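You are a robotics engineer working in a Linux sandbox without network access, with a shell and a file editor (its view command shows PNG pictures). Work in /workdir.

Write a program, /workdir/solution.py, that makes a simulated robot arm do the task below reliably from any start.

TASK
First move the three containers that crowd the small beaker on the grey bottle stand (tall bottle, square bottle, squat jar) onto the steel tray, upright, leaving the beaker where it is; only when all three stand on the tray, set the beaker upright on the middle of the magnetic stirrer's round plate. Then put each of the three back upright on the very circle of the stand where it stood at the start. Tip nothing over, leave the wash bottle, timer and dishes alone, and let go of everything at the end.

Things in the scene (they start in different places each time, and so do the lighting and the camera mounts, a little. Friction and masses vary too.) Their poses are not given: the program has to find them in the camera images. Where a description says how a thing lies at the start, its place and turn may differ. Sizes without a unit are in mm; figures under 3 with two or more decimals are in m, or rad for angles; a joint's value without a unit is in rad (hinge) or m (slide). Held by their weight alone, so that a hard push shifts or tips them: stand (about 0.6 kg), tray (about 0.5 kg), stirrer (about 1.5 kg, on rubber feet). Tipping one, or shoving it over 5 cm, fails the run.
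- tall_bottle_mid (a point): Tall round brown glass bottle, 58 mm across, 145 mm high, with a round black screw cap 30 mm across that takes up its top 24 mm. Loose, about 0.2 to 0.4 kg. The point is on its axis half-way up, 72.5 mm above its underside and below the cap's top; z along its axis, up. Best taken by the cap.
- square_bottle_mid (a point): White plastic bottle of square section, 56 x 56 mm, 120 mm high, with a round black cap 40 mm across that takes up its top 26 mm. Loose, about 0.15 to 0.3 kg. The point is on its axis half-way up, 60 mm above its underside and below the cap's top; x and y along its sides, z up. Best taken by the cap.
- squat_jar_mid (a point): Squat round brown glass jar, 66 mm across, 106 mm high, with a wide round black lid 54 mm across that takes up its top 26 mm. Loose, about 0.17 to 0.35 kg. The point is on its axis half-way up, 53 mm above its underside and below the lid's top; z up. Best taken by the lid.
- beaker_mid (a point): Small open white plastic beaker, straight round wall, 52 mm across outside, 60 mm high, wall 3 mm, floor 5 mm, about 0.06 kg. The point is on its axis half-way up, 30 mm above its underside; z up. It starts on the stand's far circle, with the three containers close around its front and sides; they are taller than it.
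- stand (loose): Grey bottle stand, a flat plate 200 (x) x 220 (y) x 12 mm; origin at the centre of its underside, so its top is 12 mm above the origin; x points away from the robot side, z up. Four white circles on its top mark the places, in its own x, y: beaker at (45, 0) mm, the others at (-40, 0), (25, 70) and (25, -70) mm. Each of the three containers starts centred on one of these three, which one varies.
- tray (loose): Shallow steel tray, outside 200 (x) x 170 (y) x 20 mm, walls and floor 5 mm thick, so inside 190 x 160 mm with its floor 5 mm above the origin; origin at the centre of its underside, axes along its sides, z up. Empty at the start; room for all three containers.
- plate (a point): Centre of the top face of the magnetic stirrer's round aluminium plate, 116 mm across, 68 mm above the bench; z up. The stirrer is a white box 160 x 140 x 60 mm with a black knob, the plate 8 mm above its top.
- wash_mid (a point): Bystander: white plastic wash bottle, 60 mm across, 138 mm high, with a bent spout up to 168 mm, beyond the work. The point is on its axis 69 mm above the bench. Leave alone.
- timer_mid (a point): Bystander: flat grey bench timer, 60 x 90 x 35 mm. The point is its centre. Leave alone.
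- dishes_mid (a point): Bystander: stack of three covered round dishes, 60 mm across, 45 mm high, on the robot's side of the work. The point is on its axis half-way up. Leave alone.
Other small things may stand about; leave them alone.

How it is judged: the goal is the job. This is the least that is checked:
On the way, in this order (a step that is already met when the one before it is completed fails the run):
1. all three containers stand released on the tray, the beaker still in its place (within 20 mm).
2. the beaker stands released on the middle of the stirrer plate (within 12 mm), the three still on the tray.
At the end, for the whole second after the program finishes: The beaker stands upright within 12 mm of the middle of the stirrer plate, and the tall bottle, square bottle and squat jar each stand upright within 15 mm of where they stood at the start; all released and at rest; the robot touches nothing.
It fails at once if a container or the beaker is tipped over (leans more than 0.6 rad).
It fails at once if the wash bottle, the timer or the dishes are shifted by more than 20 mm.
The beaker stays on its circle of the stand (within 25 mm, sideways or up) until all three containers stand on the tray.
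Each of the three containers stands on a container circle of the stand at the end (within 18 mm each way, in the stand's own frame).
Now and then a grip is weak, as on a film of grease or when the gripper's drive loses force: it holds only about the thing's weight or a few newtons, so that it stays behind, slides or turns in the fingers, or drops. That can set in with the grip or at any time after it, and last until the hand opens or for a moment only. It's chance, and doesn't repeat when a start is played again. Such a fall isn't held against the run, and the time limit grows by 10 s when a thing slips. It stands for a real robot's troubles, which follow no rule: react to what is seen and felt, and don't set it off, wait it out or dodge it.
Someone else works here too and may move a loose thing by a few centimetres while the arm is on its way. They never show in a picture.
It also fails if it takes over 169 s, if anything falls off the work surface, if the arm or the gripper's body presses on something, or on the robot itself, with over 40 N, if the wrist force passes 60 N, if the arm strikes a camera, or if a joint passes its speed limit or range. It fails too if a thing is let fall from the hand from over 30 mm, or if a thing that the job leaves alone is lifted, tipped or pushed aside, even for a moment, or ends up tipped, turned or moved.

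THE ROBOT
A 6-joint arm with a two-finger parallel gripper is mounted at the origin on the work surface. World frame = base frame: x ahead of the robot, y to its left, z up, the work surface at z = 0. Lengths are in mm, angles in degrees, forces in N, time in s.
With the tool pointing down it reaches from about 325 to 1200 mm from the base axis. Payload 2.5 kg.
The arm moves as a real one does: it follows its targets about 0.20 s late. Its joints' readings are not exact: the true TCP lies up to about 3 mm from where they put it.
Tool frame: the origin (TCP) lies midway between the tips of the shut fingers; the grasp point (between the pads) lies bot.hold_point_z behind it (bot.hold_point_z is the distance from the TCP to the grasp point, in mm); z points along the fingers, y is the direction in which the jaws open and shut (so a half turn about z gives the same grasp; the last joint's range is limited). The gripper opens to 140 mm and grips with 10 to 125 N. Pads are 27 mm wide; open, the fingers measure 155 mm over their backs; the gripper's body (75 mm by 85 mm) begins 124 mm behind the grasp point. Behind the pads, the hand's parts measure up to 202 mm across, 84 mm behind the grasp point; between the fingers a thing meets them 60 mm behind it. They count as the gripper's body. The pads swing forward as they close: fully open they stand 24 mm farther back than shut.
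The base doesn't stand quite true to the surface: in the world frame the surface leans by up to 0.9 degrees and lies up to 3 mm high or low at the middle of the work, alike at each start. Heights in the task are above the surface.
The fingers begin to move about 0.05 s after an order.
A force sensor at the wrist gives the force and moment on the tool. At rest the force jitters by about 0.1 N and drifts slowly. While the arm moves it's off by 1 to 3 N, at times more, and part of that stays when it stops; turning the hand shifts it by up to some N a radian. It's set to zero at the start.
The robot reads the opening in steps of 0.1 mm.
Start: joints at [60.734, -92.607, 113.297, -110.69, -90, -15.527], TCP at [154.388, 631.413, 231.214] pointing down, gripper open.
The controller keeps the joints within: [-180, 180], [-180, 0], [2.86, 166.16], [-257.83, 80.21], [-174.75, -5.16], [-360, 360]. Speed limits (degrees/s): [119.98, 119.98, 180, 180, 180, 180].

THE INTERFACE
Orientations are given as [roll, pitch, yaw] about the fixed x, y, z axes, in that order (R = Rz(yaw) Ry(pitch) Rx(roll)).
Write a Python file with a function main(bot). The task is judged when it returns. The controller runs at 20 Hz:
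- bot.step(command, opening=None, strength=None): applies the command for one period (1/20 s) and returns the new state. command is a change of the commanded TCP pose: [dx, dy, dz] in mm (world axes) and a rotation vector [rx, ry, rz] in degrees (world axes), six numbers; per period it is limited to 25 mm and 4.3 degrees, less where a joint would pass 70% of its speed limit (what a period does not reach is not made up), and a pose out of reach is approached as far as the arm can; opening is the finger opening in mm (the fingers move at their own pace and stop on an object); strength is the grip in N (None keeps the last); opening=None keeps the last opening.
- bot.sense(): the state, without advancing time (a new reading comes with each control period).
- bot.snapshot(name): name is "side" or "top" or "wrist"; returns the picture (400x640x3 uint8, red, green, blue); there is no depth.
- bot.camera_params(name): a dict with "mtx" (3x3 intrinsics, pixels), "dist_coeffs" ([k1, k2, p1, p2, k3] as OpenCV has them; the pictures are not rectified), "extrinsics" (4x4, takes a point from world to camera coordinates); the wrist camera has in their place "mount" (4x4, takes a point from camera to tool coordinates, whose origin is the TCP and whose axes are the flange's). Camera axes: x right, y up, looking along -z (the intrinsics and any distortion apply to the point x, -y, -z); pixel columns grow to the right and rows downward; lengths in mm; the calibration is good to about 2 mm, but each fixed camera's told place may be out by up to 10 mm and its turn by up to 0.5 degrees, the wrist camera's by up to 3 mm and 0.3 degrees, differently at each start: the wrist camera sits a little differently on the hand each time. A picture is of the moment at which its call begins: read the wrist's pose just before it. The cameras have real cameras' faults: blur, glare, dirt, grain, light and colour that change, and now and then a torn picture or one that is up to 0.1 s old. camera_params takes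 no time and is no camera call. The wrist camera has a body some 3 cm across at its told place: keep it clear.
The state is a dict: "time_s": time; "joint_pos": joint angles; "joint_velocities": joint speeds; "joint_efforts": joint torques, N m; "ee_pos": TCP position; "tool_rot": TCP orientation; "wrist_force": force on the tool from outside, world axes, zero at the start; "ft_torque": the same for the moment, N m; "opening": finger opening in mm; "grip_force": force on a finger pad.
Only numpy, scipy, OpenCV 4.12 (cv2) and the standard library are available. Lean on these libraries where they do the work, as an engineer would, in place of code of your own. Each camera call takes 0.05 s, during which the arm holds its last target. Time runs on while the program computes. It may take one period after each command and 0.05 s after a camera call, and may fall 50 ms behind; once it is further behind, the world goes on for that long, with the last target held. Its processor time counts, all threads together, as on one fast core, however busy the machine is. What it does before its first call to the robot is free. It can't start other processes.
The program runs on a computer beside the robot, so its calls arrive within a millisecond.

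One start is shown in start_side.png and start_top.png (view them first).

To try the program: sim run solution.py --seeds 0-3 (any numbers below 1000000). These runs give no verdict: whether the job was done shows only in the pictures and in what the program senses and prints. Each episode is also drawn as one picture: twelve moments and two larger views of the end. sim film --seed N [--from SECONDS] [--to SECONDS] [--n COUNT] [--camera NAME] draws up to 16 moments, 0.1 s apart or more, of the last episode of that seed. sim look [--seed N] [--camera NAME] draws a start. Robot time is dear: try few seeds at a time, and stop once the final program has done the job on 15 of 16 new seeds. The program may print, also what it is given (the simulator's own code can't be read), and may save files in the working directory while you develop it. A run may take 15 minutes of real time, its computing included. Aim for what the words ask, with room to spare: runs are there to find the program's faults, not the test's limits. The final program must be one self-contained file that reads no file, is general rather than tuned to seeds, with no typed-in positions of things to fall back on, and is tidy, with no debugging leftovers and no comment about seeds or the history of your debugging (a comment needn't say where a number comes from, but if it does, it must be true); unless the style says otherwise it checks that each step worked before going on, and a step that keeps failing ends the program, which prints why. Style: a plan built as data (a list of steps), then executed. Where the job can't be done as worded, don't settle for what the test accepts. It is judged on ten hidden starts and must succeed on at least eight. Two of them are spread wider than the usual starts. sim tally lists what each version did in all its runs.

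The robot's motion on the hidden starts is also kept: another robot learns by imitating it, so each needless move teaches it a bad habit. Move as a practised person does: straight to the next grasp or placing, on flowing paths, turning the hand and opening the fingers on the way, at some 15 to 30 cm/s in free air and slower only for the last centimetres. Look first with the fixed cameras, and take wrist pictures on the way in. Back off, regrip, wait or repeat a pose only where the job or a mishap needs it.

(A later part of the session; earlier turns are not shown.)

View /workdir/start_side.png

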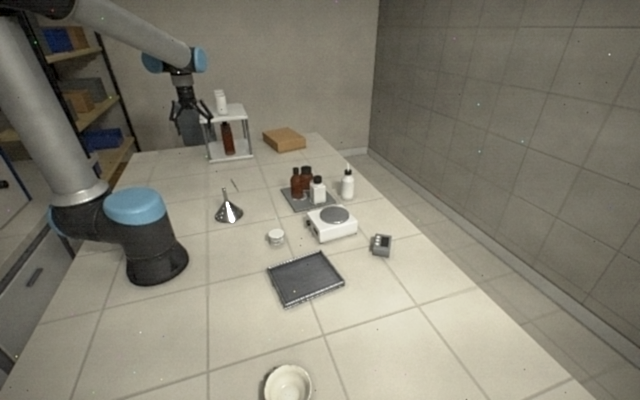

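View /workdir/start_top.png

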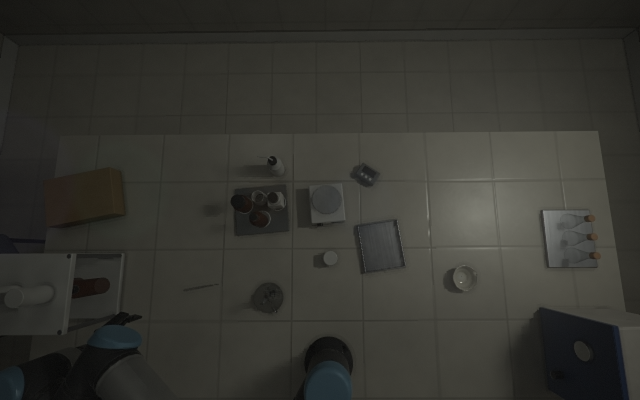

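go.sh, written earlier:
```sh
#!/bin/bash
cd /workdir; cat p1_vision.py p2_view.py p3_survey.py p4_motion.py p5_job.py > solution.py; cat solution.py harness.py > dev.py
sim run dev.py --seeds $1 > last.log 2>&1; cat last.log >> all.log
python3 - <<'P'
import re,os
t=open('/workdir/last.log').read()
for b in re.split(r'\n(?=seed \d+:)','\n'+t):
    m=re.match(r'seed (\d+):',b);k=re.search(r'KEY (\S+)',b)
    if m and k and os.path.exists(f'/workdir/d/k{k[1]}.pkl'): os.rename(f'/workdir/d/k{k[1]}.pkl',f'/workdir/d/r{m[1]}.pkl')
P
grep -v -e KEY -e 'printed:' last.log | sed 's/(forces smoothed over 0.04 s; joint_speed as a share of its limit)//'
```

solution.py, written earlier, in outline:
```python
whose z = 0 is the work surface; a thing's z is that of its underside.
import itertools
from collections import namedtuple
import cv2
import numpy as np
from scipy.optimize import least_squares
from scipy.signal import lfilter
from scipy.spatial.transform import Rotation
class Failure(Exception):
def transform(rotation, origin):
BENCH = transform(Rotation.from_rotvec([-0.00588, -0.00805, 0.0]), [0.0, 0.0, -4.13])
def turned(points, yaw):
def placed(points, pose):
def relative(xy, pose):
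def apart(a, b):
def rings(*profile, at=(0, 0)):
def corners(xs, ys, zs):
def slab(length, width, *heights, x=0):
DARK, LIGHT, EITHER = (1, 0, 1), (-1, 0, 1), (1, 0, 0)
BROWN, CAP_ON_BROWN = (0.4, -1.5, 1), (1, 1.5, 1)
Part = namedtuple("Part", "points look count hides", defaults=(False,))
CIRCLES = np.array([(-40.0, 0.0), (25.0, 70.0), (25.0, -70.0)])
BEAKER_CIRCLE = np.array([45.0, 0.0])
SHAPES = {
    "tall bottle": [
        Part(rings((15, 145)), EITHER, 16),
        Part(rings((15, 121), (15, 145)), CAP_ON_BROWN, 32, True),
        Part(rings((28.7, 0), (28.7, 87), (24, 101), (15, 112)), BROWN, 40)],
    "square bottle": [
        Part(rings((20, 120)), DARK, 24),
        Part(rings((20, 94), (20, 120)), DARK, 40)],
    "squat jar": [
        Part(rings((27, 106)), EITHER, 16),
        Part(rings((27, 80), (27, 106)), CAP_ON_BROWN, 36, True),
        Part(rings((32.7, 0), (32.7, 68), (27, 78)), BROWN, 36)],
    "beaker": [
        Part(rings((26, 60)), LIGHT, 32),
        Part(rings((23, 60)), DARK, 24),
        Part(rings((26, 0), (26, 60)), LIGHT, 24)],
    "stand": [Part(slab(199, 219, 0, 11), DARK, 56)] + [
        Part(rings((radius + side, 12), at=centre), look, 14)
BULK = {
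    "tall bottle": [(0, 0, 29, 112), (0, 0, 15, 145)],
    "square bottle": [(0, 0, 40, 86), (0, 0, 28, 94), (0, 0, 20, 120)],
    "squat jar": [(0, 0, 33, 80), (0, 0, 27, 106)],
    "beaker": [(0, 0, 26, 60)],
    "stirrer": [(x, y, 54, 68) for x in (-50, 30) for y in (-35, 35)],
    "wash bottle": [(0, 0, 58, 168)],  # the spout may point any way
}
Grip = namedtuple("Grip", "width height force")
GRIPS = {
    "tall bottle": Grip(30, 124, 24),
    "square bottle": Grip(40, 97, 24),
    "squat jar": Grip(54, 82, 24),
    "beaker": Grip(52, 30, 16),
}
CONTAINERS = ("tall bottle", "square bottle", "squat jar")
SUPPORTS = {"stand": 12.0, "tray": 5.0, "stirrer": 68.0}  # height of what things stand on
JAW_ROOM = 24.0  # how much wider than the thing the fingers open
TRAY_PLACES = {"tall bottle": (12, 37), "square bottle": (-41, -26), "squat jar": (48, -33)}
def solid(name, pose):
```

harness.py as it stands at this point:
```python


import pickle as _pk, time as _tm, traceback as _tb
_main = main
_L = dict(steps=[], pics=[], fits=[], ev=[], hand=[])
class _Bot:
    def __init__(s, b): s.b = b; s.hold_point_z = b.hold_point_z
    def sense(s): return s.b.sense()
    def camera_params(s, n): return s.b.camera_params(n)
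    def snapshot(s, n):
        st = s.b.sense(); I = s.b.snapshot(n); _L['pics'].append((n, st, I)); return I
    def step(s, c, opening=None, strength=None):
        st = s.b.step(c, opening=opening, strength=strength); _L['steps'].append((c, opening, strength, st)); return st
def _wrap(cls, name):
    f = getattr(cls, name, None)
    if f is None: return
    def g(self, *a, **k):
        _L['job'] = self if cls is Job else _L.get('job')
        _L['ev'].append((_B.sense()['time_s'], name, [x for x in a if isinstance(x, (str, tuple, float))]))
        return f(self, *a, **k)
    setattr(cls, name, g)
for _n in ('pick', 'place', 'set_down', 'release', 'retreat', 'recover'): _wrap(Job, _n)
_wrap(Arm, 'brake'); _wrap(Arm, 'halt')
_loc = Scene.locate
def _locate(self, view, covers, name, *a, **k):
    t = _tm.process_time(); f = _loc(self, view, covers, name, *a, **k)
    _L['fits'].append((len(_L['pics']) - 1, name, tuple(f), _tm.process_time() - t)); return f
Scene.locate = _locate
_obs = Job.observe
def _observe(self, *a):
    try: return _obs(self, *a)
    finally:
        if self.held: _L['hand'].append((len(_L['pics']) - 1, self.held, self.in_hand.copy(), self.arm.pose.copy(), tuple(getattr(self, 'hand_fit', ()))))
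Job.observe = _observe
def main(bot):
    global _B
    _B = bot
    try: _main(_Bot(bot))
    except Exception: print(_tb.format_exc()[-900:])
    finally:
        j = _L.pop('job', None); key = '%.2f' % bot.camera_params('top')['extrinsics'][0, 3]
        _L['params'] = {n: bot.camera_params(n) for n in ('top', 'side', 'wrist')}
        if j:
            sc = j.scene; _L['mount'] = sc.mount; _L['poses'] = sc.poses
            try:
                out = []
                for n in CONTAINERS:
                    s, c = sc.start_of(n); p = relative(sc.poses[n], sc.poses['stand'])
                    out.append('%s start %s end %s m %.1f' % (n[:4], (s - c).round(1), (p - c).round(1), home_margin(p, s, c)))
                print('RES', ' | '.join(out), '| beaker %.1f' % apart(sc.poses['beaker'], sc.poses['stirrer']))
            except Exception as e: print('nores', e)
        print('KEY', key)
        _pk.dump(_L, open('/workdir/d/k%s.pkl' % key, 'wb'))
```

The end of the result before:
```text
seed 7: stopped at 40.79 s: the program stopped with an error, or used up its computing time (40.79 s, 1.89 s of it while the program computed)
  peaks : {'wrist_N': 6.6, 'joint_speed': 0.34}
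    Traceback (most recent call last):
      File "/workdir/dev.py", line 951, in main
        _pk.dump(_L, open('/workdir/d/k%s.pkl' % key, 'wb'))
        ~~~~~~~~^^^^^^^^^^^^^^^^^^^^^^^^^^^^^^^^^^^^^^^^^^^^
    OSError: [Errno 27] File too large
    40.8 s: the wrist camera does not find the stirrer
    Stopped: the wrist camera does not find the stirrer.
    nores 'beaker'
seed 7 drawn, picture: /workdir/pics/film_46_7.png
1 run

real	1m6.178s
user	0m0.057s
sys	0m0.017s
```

```bash
cd /workdir; rm -f d/k*.pkl; sed -i "s|        print('KEY', key)|        _L['pics'] = [(n, s, cv2.imencode('.jpg', I, [1, 93, cv2.IMWRITE_JPEG_SAMPLING_FACTOR, cv2.IMWRITE_JPEG_SAMPLING_FACTOR_444])[1]) for n, s, I in _L['pics']]\n&|" harness.py; ./go.sh 7
cat > an.py <<'E'
import pickle,sys
from solution import *
np.set_printoptions(precision=1,suppress=True,linewidth=220)
def load(sd):
    L=pickle.load(open(f'd/r{sd}.pkl','rb'));return L
def pic(L,i): return cv2.imdecode(L['pics'][i][2],1)
def pose(s):
    f=tool_frame(s);return np.r_[f[:3,3],np.degrees(np.arctan2(f[1,0],f[0,0]))]
def view(L,i): return View(pic(L,i),L['params']['wrist'],tool_frame(L['pics'][i][1])@L['mount'])
def fits(L,a,b):
    for i,(n,s,_) in enumerate(L['pics']):
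        if a<=s['time_s']<=b and n=='wrist':
            print(i,'%.2f'%s['time_s'],pose(s),*['| %s %s q%.2f v%.2f %d'%(n[:5],None if f[0] is None else f[0][[0,1,3] if n in SUPPORTS else [0,1]],f[1],f[2],t*1e3) for j,n,f,t in L['fits'] if j==i])
def steps(L,a,b,k=1):
    for c,o,st,s in L['steps'][::k]:
        if a<=s['time_s']<=b:print('%.2f'%s['time_s'],np.array(c[:3]),pose(s),s['wrist_force'],np.round(s['ft_torque'],2).tolist(),'op %.1f/%.1f g %.1f'%(o,s['opening'],s['grip_force']))
def sheet(L,idx,f='m.png',crop=(0,0,640,400),k=1,cols=3):
    ims=[]
    for i in idx:
        I=cv2.resize(pic(L,i),None,fx=k,fy=k,interpolation=cv2.INTER_CUBIC);v=view(L,i)
        for j,n,ft,t in L['fits']:
            if j==i and ft[0] is not None:
                for q in v.outline(SHAPES[n],ft[0]).pixels:cv2.circle(I,tuple(np.rint((q+.5)*k-.5).astype(int).tolist()),1,(0,255,0),-1)
        I=I[crop[1]*k:crop[3]*k,crop[0]*k:crop[2]*k].copy();cv2.putText(I,'%d %.2f'%(i,L['pics'][i][1]['time_s']),(5,20),0,.6,(255,0,0),2);ims.append(I)
    while len(ims)%cols:ims.append(0*ims[0])
    cv2.imwrite(f,np.vstack([np.hstack(ims[i:i+cols]) for i in range(0,len(ims),cols)])[...,::-1])
E
python3 - <<'E'
from an import *
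L=load(7);print(L['ev']);fits(L,0,60);steps(L,4,12)
n=len(L['pics']);sheet(L,[14,20,28,n-30,n-22,n-3])
E
```

View /workdir/m.png

```text
seed 7: ran (36.65 s, 1.75 s of it while the program computed)
  peaks : {'wrist_N': 6.67, 'joint_speed': 0.3}
    35.3 s: the beaker slipped out of the fingers
    Stopped: the beaker slipped out of the fingers.
    nores 'beaker'
seed 7 drawn, picture: /workdir/pics/film_47_7.png
1 run
Traceback (most recent call last):
  File "<stdin>", line 2, in <module>
  File "/workdir/an.py", line 5, in load
    L=pickle.load(open(f'd/r{sd}.pkl','rb'));return L
ModuleNotFoundError: No module named 'program'
```

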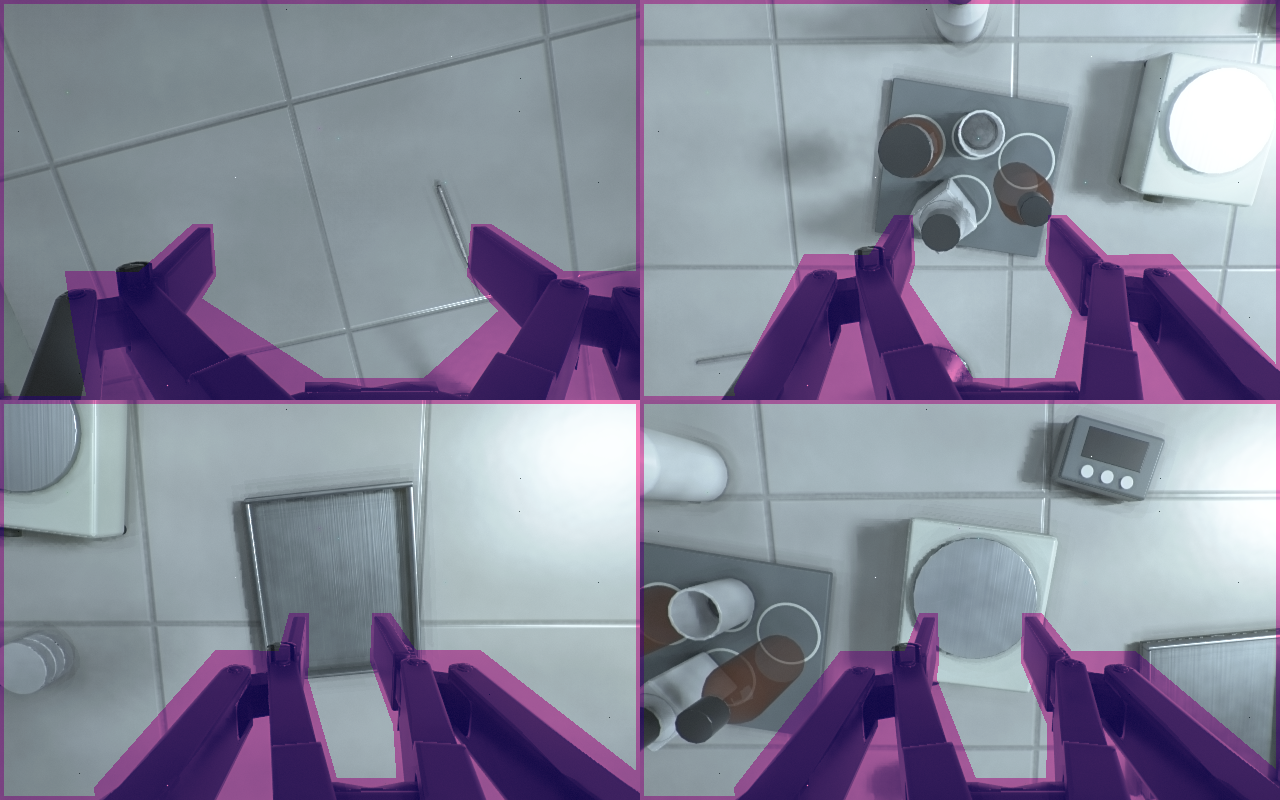

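```bash
cd /workdir; sed -i "s/^from solution import \*/from solution import *\nimport solution;sys.modules['program']=solution/" an.py; python3 - <<'E'
from an import *
L=load(7);print([(round(t,2),n) for t,n,a in L['ev']]);fits(L,0,16);fits(L,30,40);steps(L,5.5,12.2);print();steps(L,33,40)
n=len(L['pics']);sheet(L,[14,20,28,n-4,n-2,n-1])
E
```

View /workdir/m.png

```text
[(1.42, 'pick'), (6.01, 'place'), (8.96, 'set_down'), (10.01, 'halt'), (10.01, 'release'), (10.41, 'pick'), (15.3, 'place'), (18.35, 'set_down'), (19.4, 'halt'), (19.4, 'release'), (19.8, 'pick'), (24.55, 'place'), (28.35, 'set_down'), (29.45, 'halt'), (29.45, 'release'), (29.85, 'pick'), (34.71, 'place')]
6 0.30 [156.3 630.  237.8  76.3]
7 0.35 [156.3 630.  237.8  76.3]
8 0.40 [156.3 630.  237.8  76.3]
9 3.47 [399.4 320.3 237.8  28.8] | stand [558.6 191.7  -9.3] q0.56 v0.38 44 | tall  [545.2 131.2] q0.75 v0.66 8 | squar [516.5 219.5] q0.67 v0.72 11 | squat [598.3 252.3] q0.55 v0.64 8 | beake None q0.00 v0.00 7
10 3.67 [429.  282.2 237.8  23. ] | stand [558.8 191.6  -9.4] q0.56 v0.45 55 | tall  [545.7 128.2] q0.64 v0.94 8 | squar [515.8 222.2] q0.66 v1.00 15 | squat None q0.00 v0.00 15 | beake None q0.00 v0.00 7
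11 3.88 [456.5 246.7 237.8  17.6] | stand [564.5 178.2 -10.8] q0.61 v0.37 72 | tall  [548.7 119.1] q0.69 v1.00 11 | squar [524.4 207.2] q0.78 v1.00 15 | squat None q0.00 v0.00 8 | beake [616.8 161.1] q0.65 v1.00 11
12 4.09 [483.  211.8 237.7  12.4] | stand [559.3 190.1  -9.1] q0.62 v0.45 79 | tall  [544.8 128.6] q0.62 v1.00 23 | squar [516.2 220.8] q0.74 v1.00 11 | squat None q0.00 v0.00 12 | beake [611.8 174.5] q0.67 v1.00 15
13 4.28 [505.6 180.4 235.2   8.1] | stand [559.5 189.6  -9.5] q0.73 v0.48 16 | tall  [544.6 129.9] q0.67 v1.00 23 | squar [516.1 220.1] q0.71 v1.00 3 | squat [596.5 254. ] q0.67 v1.00 12 | beake [611.2 175.8] q0.89 v1.00 12
14 4.48 [525.3 154.5 220.9   4.4] | stand [560.4 189.1 -10. ] q0.63 v0.54 64 | tall  [544.7 129.7] q0.68 v1.00 20 | squar [516.3 220.5] q0.63 v0.94 15 | squat [595.8 255.1] q0.61 v1.00 16 | beake [610.3 176.8] q0.71 v1.00 8
15 5.96 [544.9 129.8 136.3  -0. ]
16 7.86 [ 498.2 -169.1  210.     0. ] | tray [ 469.4 -365.7    6.2] q0.56 v0.77 28
17 8.06 [ 490.6 -216.7  210.1    0. ] | tray [ 469.8 -369.6    5.6] q0.59 v0.74 36
18 8.26 [ 482.7 -267.3  210.1    0. ] | tray [ 469.4 -368.6    5.6] q0.69 v0.61 8
19 8.46 [ 475.  -320.   210.1    0. ] | tray [ 469.2 -368.7    5.9] q0.71 v0.64 7
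20 8.66 [ 467.9 -367.7  206.6   -0. ] | tray [ 469.  -369.8    5.8] q0.68 v0.71 43
21 8.86 [ 463.2 -395.6  190.    -0. ] | tray [ 469.2 -371.7    5.8] q0.84 v0.69 7
22 10.26 [ 460.9 -409.3  130.     0. ] | tall  [ 462.8 -409.4] q0.70 v0.86 27
23 10.36 [ 460.9 -409.3  130.1    0. ] | tall  [ 462.7 -409.5] q0.73 v0.90 28
24 12.76 [496.3 -17.2 182.   -0. ] | stand [558.6 188.9  -9.1] q0.59 v0.58 63 | squar [516.3 221.7] q0.71 v0.58 8 | squat [595.5 256.9] q0.85 v0.31 7 | beake [610.  177.1] q0.64 v0.78 16
25 12.96 [500.5  30.9 182.   -0. ] | stand [558.9 189.2  -9.2] q0.58 v0.58 64 | squar [517.5 219.1] q0.61 v1.00 12 | squat [595.8 255.7] q0.74 v0.74 7 | beake [610.4 176.4] q0.64 v0.88 15
26 13.16 [504.1  75.  182.    0. ] | stand [559.2 188.9  -9.2] q0.69 v0.61 16 | squar [516.9 220.5] q0.66 v1.00 11 | squat [595.8 253.9] q0.73 v0.99 8 | beake [610.5 176.6] q0.70 v0.99 7
27 13.36 [509.2 125.1 182.1  -0. ] | stand None q0.00 v0.00 68 | squar [518.2 221.1] q0.56 v1.00 20 | squat [596.6 255.7] q0.61 v1.00 27 | beake [610.7 173.7] q0.60 v1.00 28
28 13.55 [513.  169.6 182.1   0. ] | stand [560.1 189.7  -9.3] q0.75 v0.60 12 | squar [516.6 218.7] q0.77 v0.81 8 | squat [596.4 254.9] q0.66 v1.00 19 | beake [611.2 176.3] q0.86 v1.00 4
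29 13.75 [516.1 200.6 175.4   0. ] | stand [560.3 189.4  -9.3] q0.73 v0.58 11 | squar [518.1 220.5] q0.77 v0.88 7 | squat [597.1 255.1] q0.73 v1.00 7 | beake [611.6 176.4] q0.86 v1.00 8
30 15.25 [517.5 219.7 109.2  -0. ]
55 32.10 [530.3 -49.3 129.1  -8.6] | stand [559.3 187.7  -9.5] q0.71 v0.58 16 | beake [611.  176.4] q0.66 v0.59 15 | wash  None q0.00 v0.00 0
56 32.30 [547.   -4.  129.1  -6.9] | stand [559.6 187.6  -9.3] q0.68 v0.68 12 | beake [611.3 176.6] q0.64 v1.00 20 | wash  None q0.00 v0.00 0
57 32.50 [564.7  44.  129.1  -5. ] | stand [560.4 189.5  -9.3] q0.63 v0.67 84 | beake [611.8 176.9] q0.62 v1.00 20 | wash  None q0.00 v0.00 4
58 32.71 [579.7  87.2 129.1  -3.4] | stand [560.6 188.9  -9.3] q0.68 v0.64 67 | beake [612.3 176.5] q0.65 v1.00 16 | wash  None q0.00 v0.00 3
59 32.91 [596.3 132.3 128.   -1.7] | stand None q0.00 v0.00 71 | beake None q0.00 v0.00 16 | wash  None q0.00 v0.00 8
60 33.11 [607.4 162.7 119.7  -0.5] | stand [561.  189.1  -9.3] q0.79 v0.57 12 | beake [612.6 175.7] q0.76 v1.00 7 | wash  [747.5 199.5] q0.55 v0.40 12
61 34.66 [612.7 175.9  42.2   0. ]
5.51 [ 0.  -0.  -0.4] [544.6 129.8 141.7   0. ] [-0.4 -0.1  0. ] [0.01, 0.05, -0.0] op 54.0/53.9 g 0.0
5.56 [ 0.  -0.  -0.1] [544.6 129.8 139.8   0. ] [-0.6 -0.2 -0.6] [0.01, 0.04, -0.0] op 54.0/53.9 g 0.0
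5.61 [ 0. -0. -0.] [544.6 129.8 138.5   0. ] [-0.5 -0.4 -0.9] [0.0, 0.04, -0.0] op 54.0/53.9 g 0.0
5.66 [0. 0. 0.] [544.6 129.8 137.5  -0. ] [-0.1 -0.5 -0.4] [-0.0, 0.03, -0.01] op 49.0/53.9 g 0.0
5.71 [0. 0. 0.] [544.6 129.8 136.9  -0. ] [ 0.1 -0.5 -0.1] [0.01, 0.02, -0.01] op 44.0/49.3 g 0.0
5.76 [0. 0. 0.] [544.6 129.8 136.6   0. ] [ 0.1 -0.4  0.1] [0.01, 0.03, -0.0] op 39.0/44.3 g 0.0
5.81 [0. 0. 0.] [544.6 129.8 136.3   0. ] [ 0.  -0.6  0.2] [0.01, 0.02, 0.0] op 34.0/39.3 g 0.0
5.86 [0. 0. 0.] [544.6 129.8 136.2  -0. ] [-0.1 -0.2  0.5] [0.02, 0.03, -0.01] op 29.0/34.3 g 0.0
5.91 [0. 0. 0.] [544.7 129.8 136.1   0. ] [-0.7 -0.8  3.9] [-0.17, 0.24, -0.01] op 24.0/29.4 g 7.2
5.96 [0. 0. 0.] [544.9 129.8 136.3  -0. ] [-1.3 -0.5  4.1] [-0.09, 0.41, -0.01] op 19.0/28.4 g 23.6
6.06 [-0.   0.   0.6] [544.9 129.8 136.3   0. ] [-1.6 -0.6  4.4] [-0.08, 0.47, -0.01] op 15.0/28.4 g 23.7
6.11 [-0.   0.   1.3] [544.8 129.8 136.3  -0. ] [-0.9 -0.6  2.5] [-0.1, 0.33, -0.0] op 15.0/28.4 g 23.5
6.16 [-0.   0.   2.5] [544.6 129.8 136.4   0. ] [-0.  -0.4 -3. ] [0.04, 0.02, -0.0] op 15.0/28.4 g 23.5
6.21 [-0.  -0.   3.8] [544.4 129.8 136.9   0. ] [-0.3 -0.1 -3.6] [0.02, 0.06, -0.0] op 15.0/28.4 g 23.5
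6.26 [-0.1 -0.3  5.2] [544.3 129.8 138.2  -0. ] [ 0.  -0.1 -3.2] [0.01, 0.05, 0.0] op 15.0/28.4 g 23.5
6.31 [-0.2 -1.   6.5] [544.2 129.8 140.4  -0. ] [-0.3 -0.2 -3.4] [0.03, 0.03, 0.0] op 15.0/28.4 g 23.5
6.36 [-0.4 -1.8  7.7] [544.2 129.5 143.7   0. ] [-0.6  0.1 -3.2] [0.05, 0.05, 0.0] op 15.0/28.4 g 23.5
6.41 [-0.5 -3.   8.5] [544.1 129.  148.1   0. ] [ 0.  -0.5 -3.9] [0.09, 0.02, -0.01] op 15.0/28.4 g 23.5
6.46 [-0.7 -4.3  8.6] [544.  127.9 153.7   0. ] [ 0.1 -0.1 -3.8] [0.11, 0.03, -0.01] op 15.0/28.4 g 23.5
6.51 [-1.  -5.7  7.9] [543.8 126.1 160.3   0. ] [-0.4  0.2 -3.4] [0.14, 0.01, -0.0] op 15.0/28.4 g 23.5
6.56 [-1.2 -7.1  6.9] [543.5 123.3 167.5   0. ] [-0.1  0.8 -2.8] [0.17, 0.02, 0.0] op 15.0/28.4 g 23.5
6.61 [-1.4 -8.5  5.6] [543.  119.5 175.    0. ] [ 0.7  0.2 -1.6] [0.19, 0.0, -0.01] op 15.0/28.4 g 23.6
6.66 [-1.6 -9.8  4.2] [542.4 114.4 182.2   0. ] [ 0.7  0.6 -1.7] [0.21, 0.01, 0.0] op 15.0/28.4 g 23.6
6.71 [ -1.8 -10.9   2.8] [541.5 108.1 188.9   0. ] [ 0.2  0.7 -2.8] [0.21, 0.0, -0.0] op 15.0/28.4 g 23.6
6.76 [ -1.9 -11.8   1.7] [540.4 100.5 194.6   0. ] [ 0.2 -0.5 -2.1] [0.18, 0.01, -0.01] op 15.0/28.4 g 23.6
6.81 [ -2.  -12.5   0.7] [539.1  91.6 199.3   0. ] [-0.1 -0.2 -1.7] [0.16, 0.01, 0.0] op 15.0/28.4 g 23.6
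6.86 [ -2.  -12.8   0.2] [537.6  81.7 203.    0. ] [ 0.6  0.1 -1.6] [0.15, 0.02, -0.01] op 15.0/28.4 g 23.6
6.91 [ -2.  -12.8   0.1] [536.   70.9 205.5   0. ] [-0.3  0.2 -2.1] [0.11, 0.04, 0.0] op 15.0/28.4 g 23.6
6.96 [ -2.  -12.8   0.1] [534.2  59.4 207.3   0. ] [-1.  -0.8 -2. ] [0.08, 0.03, -0.0] op 15.0/28.4 g 23.6
7.01 [ -2.  -12.8   0.1] [532.3  47.4 208.4   0. ] [-0.1 -0.  -2.8] [0.05, 0.04, 0.0] op 15.0/28.4 g 23.6
7.06 [ -2.  -12.8   0.1] [530.3  35.1 209.    0. ] [-1.1 -0.5 -2. ] [0.03, 0.04, -0.01] op 15.0/28.4 g 23.6
7.11 [ -2.  -12.8   0.1] [528.4  22.6 209.4   0. ] [ 0.1 -0.2 -2.6] [0.02, 0.03, -0.01] op 15.0/28.4 g 23.6
7.16 [ -2.  -12.8   0.1] [526.4  10.  209.7   0. ] [-0.4 -0.4 -2.9] [0.02, 0.04, -0.01] op 15.0/28.4 g 23.6
7.21 [ -2.  -12.8   0.1] [524.4  -2.7 209.8   0. ] [-0.2 -0.9 -2.8] [0.02, 0.04, 0.0] op 15.0/28.4 g 23.6
7.26 [ -2.  -12.8   0.1] [522.4 -15.4 209.9   0. ] [ 0.1 -0.5 -2.6] [0.01, 0.03, -0.02] op 15.0/28.4 g 23.6
7.31 [ -2.  -12.8   0.1] [520.4 -28.2 210.    0. ] [ 0.3 -0.2 -2.3] [0.01, 0.04, -0.0] op 15.0/28.4 g 23.6
7.36 [ -2.  -12.8   0.1] [518.4 -41.  210.    0. ] [ 0.4  0.2 -3.2] [0.01, 0.05, 0.01] op 15.0/28.4 g 23.6
7.41 [ -2.  -12.8   0.1] [516.4 -53.8 210.    0. ] [-0.5 -0.6 -2.8] [0.02, 0.04, -0.0] op 15.0/28.4 g 23.6
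7.46 [ -2.  -12.8   0.1] [514.4 -66.6 210.    0. ] [-0.1 -0.4 -3.1] [0.02, 0.04, 0.01] op 15.0/28.4 g 23.6
7.51 [ -2.  -12.8   0.1] [512.3 -79.4 210.   -0. ] [-0.9 -0.8 -2.8] [0.02, 0.05, -0.0] op 15.0/28.4 g 23.6
7.56 [ -2.  -12.8   0.1] [510.3 -92.2 210.    0. ] [ 0.3 -0.3 -2.7] [0.01, 0.04, 0.0] op 15.0/28.4 g 23.6
7.61 [ -2.  -12.8   0.1] [ 508.3 -105.   210.    -0. ] [ 0.   0.1 -2.6] [0.02, 0.04, 0.0] op 15.0/28.4 g 23.6
7.66 [ -2.  -12.8   0.1] [ 506.3 -117.8  210.     0. ] [ 0.2  0.5 -3.3] [0.0, 0.05, 0.0] op 15.0/28.4 g 23.6
7.71 [ -2.  -12.8   0.1] [ 504.3 -130.6  210.    -0. ] [ 0.3 -0.5 -2.7] [0.0, 0.04, 0.0] op 15.0/28.4 g 23.6
7.76 [ -2.  -12.8   0.1] [ 502.2 -143.4  210.    -0. ] [-0.1 -0.3 -3.2] [0.01, 0.04, -0.01] op 15.0/28.4 g 23.6
7.81 [ -2.  -12.8   0.1] [ 500.2 -156.3  210.    -0. ] [ 0.4 -0.2 -2.5] [0.01, 0.04, 0.0] op 15.0/28.4 g 23.6
7.86 [ -2.  -12.8   0.1] [ 498.2 -169.1  210.     0. ] [ 0.5 -0.2 -2.2] [0.01, 0.04, -0.01] op 15.0/28.4 g 23.6
7.96 [ -3.4 -21.7   0.1] [ 494.3 -193.3  210.1   -0. ] [ 0.  -1.2 -2.3] [-0.11, 0.06, -0.01] op 15.0/28.4 g 23.6
8.01 [ -2.6 -16.8   0.1] [ 492.5 -204.1  210.    -0. ] [-0.6  0.6 -2.5] [0.32, 0.02, -0.0] op 15.0/28.3 g 23.6
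8.06 [ -2.  -12.8   0.1] [ 490.6 -216.7  210.1    0. ] [-0.7  0.7 -2.4] [0.17, 0.04, -0.0] op 15.0/28.3 g 23.6
8.16 [ -3.3 -21.7   0.1] [ 486.6 -242.6  210.1   -0. ] [-0.4 -1.  -3.4] [-0.16, 0.06, -0.0] op 15.0/28.3 g 23.6
8.21 [ -2.6 -17.9   0.1] [ 484.7 -254.2  210.1   -0. ] [-0.2  1.3 -3. ] [0.3, 0.02, 0.0] op 15.0/28.3 g 23.6
8.26 [ -1.9 -13.7   0.1] [ 482.7 -267.3  210.1    0. ] [ 0.1 -0.2 -2.4] [0.17, 0.04, 0.0] op 15.0/28.3 g 23.6
8.36 [ -3.  -21.8   0.1] [ 478.8 -294.6  210.2   -0. ] [ 0.6 -1.6 -3.9] [-0.17, 0.06, -0.0] op 15.0/28.3 g 23.6
8.41 [ -2.5 -17.1  -0.3] [ 476.9 -306.6  210.1   -0. ] [-0.9  1.8 -3. ] [0.28, 0.02, 0.0] op 15.0/28.3 g 23.6
8.46 [ -1.7 -10.8  -1.1] [ 475.  -320.   210.1    0. ] [ 0.3  0.5 -3.1] [0.11, 0.04, -0.0] op 15.0/28.3 g 23.6
8.56 [ -2.7 -16.9  -5.5] [ 471.3 -346.3  209.6   -0. ] [ 0.3 -1.2 -2.9] [-0.23, 0.08, -0.01] op 15.0/28.3 g 23.6
8.61 [-1.  -6.1 -4.7] [ 469.6 -357.1  208.7   -0. ] [-0.1 -0.3 -2. ] [0.03, 0.03, -0.0] op 15.0/28.3 g 23.6
8.66 [-0.8 -4.7 -6. ] [ 467.9 -367.7  206.6   -0. ] [ 0.4 -1.1 -2.1] [-0.17, 0.06, -0.02] op 15.0/28.3 g 23.6
8.76 [ -0.9  -5.9 -13.8] [ 465.  -384.5  200.    -0. ] [-0.5 -2.1 -2.3] [-0.18, 0.1, -0.0] op 15.0/28.3 g 23.6
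8.81 [-0.2 -1.6 -6.5] [ 464.  -390.6  195.8   -0. ] [-0.2 -0.9 -1.5] [-0.13, 0.09, -0.0] op 15.0/28.3 g 23.6
8.86 [-0.1 -0.8 -5.4] [ 463.2 -395.6  190.    -0. ] [ 0.3 -1.4 -2.3] [-0.17, 0.02, -0.01] op 15.0/28.3 g 23.6
8.96 [ 0.  -0.7 -6.9] [ 461.8 -402.   177.8   -0. ] [ 0.2 -0.5 -3.5] [-0.07, 0.07, -0.01] op 15.0/28.3 g 23.6
9.01 [ 0.  -0.5 -1.7] [ 461.4 -403.9  172.9   -0. ] [ 0.  -0.4 -2.8] [-0.08, 0.08, -0.0] op 15.0/28.3 g 23.6
9.06 [ 0.  -0.5 -1. ] [ 461.2 -405.3  168.5   -0. ] [ 0.1 -0.4 -3.8] [-0.04, 0.04, -0.0] op 15.0/28.3 g 23.6
9.11 [ 0.  -0.3 -1. ] [ 461.  -406.3  164.7   -0. ] [-0.2 -0.3 -4.3] [-0.01, 0.08, 0.0] op 15.0/28.3 g 23.6
9.16 [ 0.  -0.1 -1.4] [ 460.9 -407.1  161.7   -0. ] [ 0.3 -0.5 -3.6] [-0.01, 0.04, -0.0] op 15.0/28.3 g 23.6
9.21 [ 0.  -0.  -2.1] [ 460.8 -407.8  159.5   -0. ] [-0.2 -0.6 -3.5] [-0.03, 0.04, -0.01] op 15.0/28.3 g 23.6
9.26 [ 0.  -0.  -2.7] [ 460.8 -408.2  157.5   -0. ] [-0.2 -0.8 -3.5] [-0.01, 0.06, 0.0] op 15.0/28.3 g 23.6
9.31 [ 0.  -0.  -3.2] [ 460.8 -408.6  155.5   -0. ] [-0.3 -0.8 -3. ] [-0.01, 0.05, -0.0] op 15.0/28.3 g 23.6
9.36 [ 0.  -0.  -3.5] [ 460.9 -408.8  153.3   -0. ] [-0.4 -0.8 -2.8] [-0.0, 0.05, 0.0] op 15.0/28.3 g 23.6
9.41 [ 0.  -0.  -3.4] [ 460.9 -408.9  150.8   -0. ] [-0.4 -0.3 -2.4] [0.01, 0.04, -0.0] op 15.0/28.3 g 23.6
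9.46 [ 0.  -0.  -3.1] [ 460.9 -409.   147.9   -0. ] [-0.3 -0.7 -2.8] [0.01, 0.04, -0.0] op 15.0/28.3 g 23.6
9.51 [ 0.  -0.  -2.5] [ 460.9 -409.1  144.9   -0. ] [-0.1 -0.4 -2.6] [0.02, 0.04, 0.01] op 15.0/28.3 g 23.6
9.56 [ 0.  -0.  -1.9] [ 460.8 -409.   141.9    0. ] [ 0.1  0.1 -2.9] [0.01, 0.04, 0.0] op 15.0/28.3 g 23.6
9.61 [ 0.  -0.  -1.2] [ 460.8 -409.   139.1   -0. ] [-0.2  0.4 -2.8] [0.02, 0.05, -0.01] op 15.0/28.3 g 23.6
9.66 [ 0.  -0.  -0.6] [ 460.8 -409.   136.6    0. ] [-0.1 -0.3 -2.7] [0.01, 0.03, -0.01] op 15.0/28.3 g 23.6
9.71 [ 0.  -0.  -0.2] [ 460.8 -409.   134.6   -0. ] [-0.4 -0.4 -3.2] [0.0, 0.04, -0.01] op 15.0/28.3 g 23.6
9.76 [ 0.  -0.  -0.1] [ 460.8 -409.   133.1    0. ] [-0.4 -0.7 -3.2] [0.02, 0.04, -0.0] op 15.0/28.3 g 23.6
9.81 [ 0.  -0.  -0.2] [ 460.8 -409.   132.     0. ] [-0.1 -0.9 -3.2] [0.01, 0.05, -0.0] op 15.0/28.3 g 23.6
9.86 [ 0.  -0.  -0.2] [ 460.8 -409.   131.3   -0. ] [ 0.  -0.2 -2.7] [0.0, 0.03, -0.0] op 15.0/28.3 g 23.6
9.91 [ 0.  -0.  -0.2] [ 460.8 -409.   130.7    0. ] [ 0.  -0.4 -2.6] [0.01, 0.04, -0.01] op 15.0/28.3 g 23.6
9.96 [ 0.  -0.  -0.2] [ 460.8 -409.   130.3   -0. ] [ 0.1 -0.7 -2.4] [0.0, 0.03, -0.0] op 15.0/28.3 g 23.6
10.01 [ 0.  -0.  -0.2] [ 460.9 -409.2  130.1    0. ] [-0.4 -0.1  2.8] [0.14, 0.2, -0.0] op 15.0/28.4 g 24.0
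10.06 [-0.  0.  1.] [ 461.  -409.4  130.1   -0. ] [-1.   0.9  6.4] [0.5, 0.38, 0.01] op 21.0/28.4 g 24.3
10.11 [0. 0. 0.] [ 461.1 -409.5  130.1    0. ] [-0.8  0.6  5.4] [0.48, 0.3, 0.02] op 27.0/28.4 g 24.2
10.16 [0. 0. 0.] [ 461.1 -409.4  130.1    0. ] [-0.6  0.2  3.2] [0.27, 0.2, 0.01] op 33.0/28.4 g 24.1
10.21 [0. 0. 0.] [ 461.  -409.3  130.     0. ] [-0.4 -0.3 -0.1] [0.03, 0.04, -0.0] op 39.0/32.7 g 0.0
10.26 [0. 0. 0.] [ 460.9 -409.3  130.     0. ] [-0.3 -0.4 -0.3] [0.01, 0.04, 0.0] op 45.0/38.6 g 0.0
10.36 [0. 0. 0.] [ 460.9 -409.3  130.1    0. ] [-0.2 -0.3  0.2] [0.01, 0.03, -0.01] op 51.0/45.0 g 0.0
10.46 [-0.   0.   0.6] [ 460.9 -409.3  130.1   -0. ] [-0.2 -0.7 -0.2] [0.02, 0.04, -0.01] op 54.0/50.9 g 0.0
10.51 [-0.   0.   1.3] [ 460.9 -409.3  130.2    0. ] [-0.2 -0.5 -0.1] [0.02, 0.02, 0.0] op 54.0/53.8 g 0.0
10.56 [-0.   0.   2.5] [ 460.9 -409.2  130.4   -0. ] [-0.2 -0.3 -0.1] [0.02, 0.03, 0.0] op 54.0/53.9 g 0.0
10.61 [-0.   0.   3.8] [ 460.9 -409.2  131.2   -0. ] [ 0.1 -0.4 -0. ] [0.01, 0.03, -0.0] op 54.0/53.9 g 0.0
10.66 [-0.   0.   5.2] [ 460.9 -409.2  132.5   -0. ] [-0.  -0.4 -0.3] [0.02, 0.03, -0.0] op 54.0/53.9 g 0.0
10.71 [-0.1  0.   6.4] [ 460.8 -409.1  134.8   -0. ] [-0.9 -0.4 -0.5] [-0.0, 0.04, -0.0] op 54.0/53.9 g 0.0
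10.76 [-0.1  0.1  7. ] [ 460.8 -409.1  138.    -0. ] [-0.6 -0.7 -0.7] [0.01, 0.04, 0.0] op 54.0/53.9 g 0.0
10.81 [-0.   0.4  6.9] [ 460.9 -409.1  142.4   -0. ] [-0.8 -0.4 -0.5] [0.02, 0.04, 0.0] op 54.0/53.9 g 0.0
10.86 [0.  1.  6.2] [ 460.9 -409.1  147.6   -0. ] [-0.5 -0.6  0.1] [-0.01, 0.03, -0.0] op 54.0/53.9 g 0.0
10.91 [0.1 1.9 4.9] [ 461.  -409.   153.4    0. ] [-0.3 -0.3 -0.1] [-0.02, 0.04, 0.0] op 54.0/53.9 g 0.0
10.96 [0.2 3.1 3.5] [ 461.1 -408.5  159.3    0. ] [ 0.  -0.5 -0.6] [-0.05, 0.04, -0.02] op 54.0/53.9 g 0.0
11.01 [0.4 4.4 2.2] [ 461.2 -407.5  164.9   -0. ] [ 0.7 -0.5  0.2] [-0.06, 0.02, -0.01] op 54.0/53.9 g 0.0
11.06 [0.5 5.8 1.1] [ 461.4 -405.8  169.7   -0. ] [-0.2 -0.7  0.5] [-0.08, 0.04, -0.01] op 54.0/53.9 g 0.0
11.11 [0.6 7.2 0.3] [ 461.7 -403.   173.6   -0. ] [-0.1 -1.4 -0.4] [-0.1, 0.04, -0.02] op 54.0/53.9 g 0.0
11.16 [ 0.8  8.6 -0. ] [ 462.  -399.2  176.5   -0. ] [-0.2 -1.3  0.5] [-0.11, 0.04, -0.01] op 54.0/53.9 g 0.0
11.21 [ 0.9  9.9 -0.1] [ 462.5 -394.   178.6   -0. ] [-0.8 -1.2  0.4] [-0.13, 0.05, -0.0] op 54.0/53.9 g 0.0
11.26 [ 1.  11.  -0.1] [ 463.1 -387.6  179.9   -0. ] [-0.3 -2.   0.8] [-0.12, 0.04, -0.01] op 60.0/53.9 g 0.0
11.31 [ 1.  11.9 -0.1] [ 463.8 -379.9  180.7   -0. ] [-0.3 -2.   0.7] [-0.11, 0.03, -0.01] op 64.0/59.6 g 0.0
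11.36 [ 1.1 12.6 -0.1] [ 464.6 -371.   181.2   -0. ] [-0.2 -1.   0.2] [-0.11, 0.04, -0.02] op 64.0/63.8 g 0.0
11.41 [ 1.1 12.9 -0.1] [ 465.6 -361.   181.6   -0. ] [-0.7 -1.5 -0.4] [-0.09, 0.05, -0.0] op 64.0/63.9 g 0.0
11.46 [ 1.1 13.  -0.1] [ 466.6 -350.1  181.8   -0. ] [ 0.3 -1.1 -0.4] [-0.06, 0.03, -0.01] op 64.0/64.0 g 0.0
11.51 [ 1.1 13.  -0.1] [ 467.7 -338.5  182.    -0. ] [-0.5 -0.6 -0.5] [-0.04, 0.05, 0.0] op 64.0/64.0 g 0.0
11.56 [ 1.1 13.  -0.1] [ 468.8 -326.4  182.1   -0. ] [-0.8 -1.2 -0. ] [-0.02, 0.04, -0.0] op 64.0/64.0 g 0.0
11.61 [ 1.1 13.  -0.1] [ 470.  -314.   182.1   -0. ] [ 0.1 -1.3  0.6] [-0.02, 0.03, -0.01] op 64.0/64.0 g 0.0
11.66 [ 1.1 13.  -0.1] [ 471.1 -301.3  182.1   -0. ] [-0.3 -0.2 -0. ] [0.0, 0.03, -0.0] op 64.0/64.0 g 0.0
11.71 [ 1.1 13.  -0.1] [ 472.3 -288.6  182.2   -0. ] [-0.6 -0.4  0.5] [-0.0, 0.03, -0.01] op 64.0/64.0 g 0.0
11.76 [ 1.1 13.  -0.1] [ 473.4 -275.7  182.2   -0. ] [-0.4 -1.   0.4] [0.02, 0.04, -0.01] op 64.0/64.0 g 0.0
11.81 [ 1.1 13.  -0.1] [ 474.6 -262.9  182.2   -0. ] [-0.4 -0.7 -0.7] [0.02, 0.04, 0.01] op 64.0/64.0 g 0.0
11.86 [ 1.1 13.  -0.1] [ 475.7 -250.   182.2   -0. ] [-0.6 -0.2  0.1] [0.02, 0.04, -0.0] op 64.0/64.0 g 0.0
11.91 [ 1.1 13.  -0.1] [ 476.9 -237.   182.2   -0. ] [-0.5 -0.   0.6] [0.01, 0.02, -0.0] op 64.0/64.0 g 0.0
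11.96 [ 1.1 13.  -0.1] [ 478.  -224.1  182.1   -0. ] [0.5 0.2 0. ] [0.02, 0.03, -0.01] op 64.0/64.0 g 0.0
12.01 [ 1.1 13.  -0.1] [ 479.2 -211.2  182.2   -0. ] [ 0.  -0.6 -0.1] [0.01, 0.03, -0.01] op 64.0/64.0 g 0.0
12.06 [ 1.1 13.  -0.1] [ 480.3 -198.3  182.1   -0. ] [-0.2 -0.5 -0.5] [-0.0, 0.05, -0.01] op 64.0/64.0 g 0.0
12.11 [ 1.1 13.  -0.1] [ 481.5 -185.3  182.1   -0. ] [-0.   0.2  0. ] [0.01, 0.03, -0.01] op 64.0/64.0 g 0.0
12.16 [ 1.1 13.  -0.1] [ 482.6 -172.4  182.1   -0. ] [ 0.1 -0.1  0.4] [0.02, 0.03, -0.0] op 64.0/64.0 g 0.0

33.06 [  2.9   7.1 -17. ] [605.4 157.8 122.6  -0.7] [-0.4  0.1  0.7] [0.1, 0.05, -0.01] op 76.0/76.0 g 0.0
33.11 [ 0.3  0.6 -5.3] [607.4 162.7 119.7  -0.5] [0.6 0.2 2.2] [0.06, 0.0, 0.0] op 76.0/76.0 g 0.0
33.21 [ 0.2 -0.  -7.3] [610.  170.3 109.   -0.2] [-0.3  0.3 -0.2] [0.11, 0.02, -0.01] op 76.0/76.0 g 0.0
33.26 [ 0.1 -0.2 -1.8] [610.8 172.5 104.   -0.1] [ 0.1 -0.2  0.2] [0.09, -0.01, 0.0] op 76.0/76.0 g 0.0
33.31 [ 0.1 -0.2 -1.2] [611.3 174.   99.2  -0.1] [ 0.4 -0.5 -0.7] [0.06, 0.01, -0.01] op 76.0/76.0 g 0.0
33.36 [ 0.1 -0.1 -1. ] [611.6 174.9  95.3  -0.1] [ 0.6 -0.2 -1.1] [0.03, 0.02, -0.01] op 76.0/76.0 g 0.0
33.41 [ 0.  -0.  -1.4] [611.8 175.3  92.1  -0. ] [ 0.4 -0.5 -0.4] [0.03, 0.02, -0.01] op 76.0/76.0 g 0.0
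33.46 [ 0.  -0.  -2.1] [612.1 175.6  89.7  -0. ] [ 0.1 -0.4 -0.4] [0.02, 0.03, -0.01] op 76.0/76.0 g 0.0
33.51 [ 0.  -0.  -2.7] [612.2 175.7  87.6  -0. ] [ 0.2 -0.6 -0.1] [0.01, 0.03, -0.0] op 76.0/76.0 g 0.0
33.56 [ 0.  -0.  -3.2] [612.4 175.8  85.6  -0. ] [ 0.3 -0.4 -0.4] [0.01, 0.02, -0.01] op 76.0/76.0 g 0.0
33.61 [ 0.  -0.  -3.5] [612.5 175.8  83.3  -0. ] [-0.  -0.7 -0. ] [0.01, 0.03, -0.01] op 76.0/76.0 g 0.0
33.66 [ 0.  -0.  -3.5] [612.6 175.9  80.8  -0. ] [-0.3 -0.6  0.1] [0.01, 0.02, -0.01] op 76.0/76.0 g 0.0
33.71 [ 0.  -0.  -3.5] [612.6 175.9  77.9  -0. ] [-0.4 -0.5 -0.2] [-0.0, 0.04, -0.01] op 76.0/76.0 g 0.0
33.76 [ 0.  -0.  -3.5] [612.6 175.9  74.8  -0. ] [-0.5 -0.6 -0. ] [-0.01, 0.03, -0.0] op 76.0/76.0 g 0.0
33.81 [ 0.  -0.  -3.5] [612.6 175.9  71.6  -0. ] [-0.5 -0.9  0.9] [0.0, 0.03, -0.0] op 76.0/76.0 g 0.0
33.86 [ 0.  -0.  -3.5] [612.6 175.9  68.2  -0. ] [-0.7 -0.7  0.4] [0.0, 0.03, 0.0] op 76.0/76.0 g 0.0
33.91 [ 0.  -0.  -3.4] [612.6 175.9  64.8  -0. ] [-0.1 -0.3 -0.2] [0.0, 0.02, -0.01] op 76.0/76.0 g 0.0
33.96 [ 0.  -0.  -3.1] [612.6 175.9  61.4  -0. ] [-0.3 -0.5 -0.3] [-0.0, 0.02, -0.0] op 76.0/76.0 g 0.0
34.01 [ 0.  -0.  -2.6] [612.6 175.9  58.   -0. ] [-0.3 -0.4 -0.1] [0.01, 0.03, -0.0] op 76.0/76.0 g 0.0
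34.06 [ 0. -0. -2.] [612.6 175.9  54.7  -0. ] [-0.1 -0.6 -0.5] [0.01, 0.03, -0.01] op 76.0/76.0 g 0.0
34.11 [ 0.  -0.  -1.3] [612.5 175.9  51.7  -0. ] [-0.6 -0.2  0.4] [0.01, 0.03, -0.01] op 76.0/76.0 g 0.0
34.16 [ 0.  -0.  -0.7] [612.5 175.9  49.   -0. ] [-0.2 -0.4  0.3] [0.01, 0.02, -0.0] op 76.0/76.0 g 0.0
34.21 [ 0.  -0.  -0.3] [612.5 175.9  46.8  -0. ] [-0.4 -0.6 -0.1] [0.01, 0.05, -0.01] op 76.0/76.0 g 0.0
34.26 [ 0. -0. -0.] [612.4 175.9  45.2  -0. ] [-0.4 -0.8  0.1] [0.0, 0.04, -0.0] op 76.0/76.0 g 0.0
34.31 [-0.  0.  0.] [612.4 175.9  44.   -0. ] [-0.  -0.5 -0.6] [-0.0, 0.03, -0.0] op 76.0/76.0 g 0.0
34.36 [0. 0. 0.] [612.5 175.9  43.2   0. ] [-0.  -0.7 -0.1] [-0.01, 0.04, -0.0] op 71.0/76.0 g 0.0
34.41 [0. 0. 0.] [612.5 175.9  42.8   0. ] [-0.2 -0.5 -0.3] [0.0, 0.03, -0.0] op 66.0/71.3 g 0.0
34.46 [0. 0. 0.] [612.5 175.9  42.4  -0. ] [ 0.  -0.7 -0.3] [0.01, 0.03, -0.01] op 61.0/66.3 g 0.0
34.51 [0. 0. 0.] [612.5 175.9  42.3  -0. ] [ 0.2 -0.3 -0. ] [0.0, 0.02, -0.01] op 56.0/61.3 g 0.0
34.56 [0. 0. 0.] [612.5 175.9  42.2   0. ] [-0.1 -0.4 -0.2] [-0.0, 0.03, -0.01] op 51.0/56.3 g 0.0
34.61 [0. 0. 0.] [612.5 175.9  42.1   0. ] [-1.8 -1.2  5.3] [-0.17, 0.57, 0.01] op 46.0/51.4 g 5.7
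34.66 [0. 0. 0.] [612.7 175.9  42.2   0. ] [-1.2 -0.5  3.4] [-0.05, 0.41, -0.01] op 41.0/50.8 g 15.9
34.76 [-0.   0.   0.6] [612.7 175.9  42.2   0. ] [ 0.3 -0.6  0.7] [-0.03, -0.05, -0.11] op 37.0/49.8 g 18.4
34.81 [-0.   0.   1.3] [612.7 175.9  42.2   0. ] [ 0.  -0.5  0. ] [0.02, -0.09, 0.01] op 37.0/49.8 g 21.6
34.86 [-0.   0.   2.5] [612.5 175.9  42.4   0. ] [-0.5 -0.5 -1.2] [0.01, 0.04, -0.0] op 37.0/50.5 g 5.5
34.91 [-0.  -0.   3.8] [612.4 175.9  43.    0. ] [-0.1 -0.7 -0.9] [0.01, 0.04, 0.01] op 37.0/50.5 g 4.3
34.96 [-0.  -0.3  5.2] [612.4 175.9  44.4  -0. ] [-0.3 -0.6 -1.1] [0.02, 0.03, 0.0] op 37.0/50.5 g 4.1
35.01 [-0.  -1.   6.5] [612.3 175.8  46.6  -0. ] [-0.   0.  -1.1] [0.05, 0.03, -0.0] op 37.0/50.5 g 3.9
35.06 [ 0.  -1.9  7.7] [612.3 175.6  49.9   0. ] [ 0.5 -0.6 -1. ] [0.04, 0.03, -0.02] op 37.0/50.5 g 3.6
35.11 [ 0.1 -3.   8.5] [612.3 175.1  54.4   0. ] [-0.2 -0.3 -0.7] [0.08, 0.03, -0.01] op 37.0/50.5 g 3.2
35.16 [ 0.1 -4.3  9. ] [612.4 174.   60.    0. ] [-0.  -0.3 -1.2] [0.12, 0.05, 0.0] op 37.0/50.5 g 2.8
35.21 [ 0.2 -5.7  9. ] [612.6 172.1  66.6   0. ] [-0.4 -0.2 -1.7] [0.14, 0.04, -0.0] op 37.0/50.5 g 2.6
35.26 [ 0.2 -7.2  9. ] [612.8 169.4  74.    0. ] [ 0.1  0.2 -1.2] [0.11, 0.04, -0.0] op 37.0/41.0 g 0.0
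```

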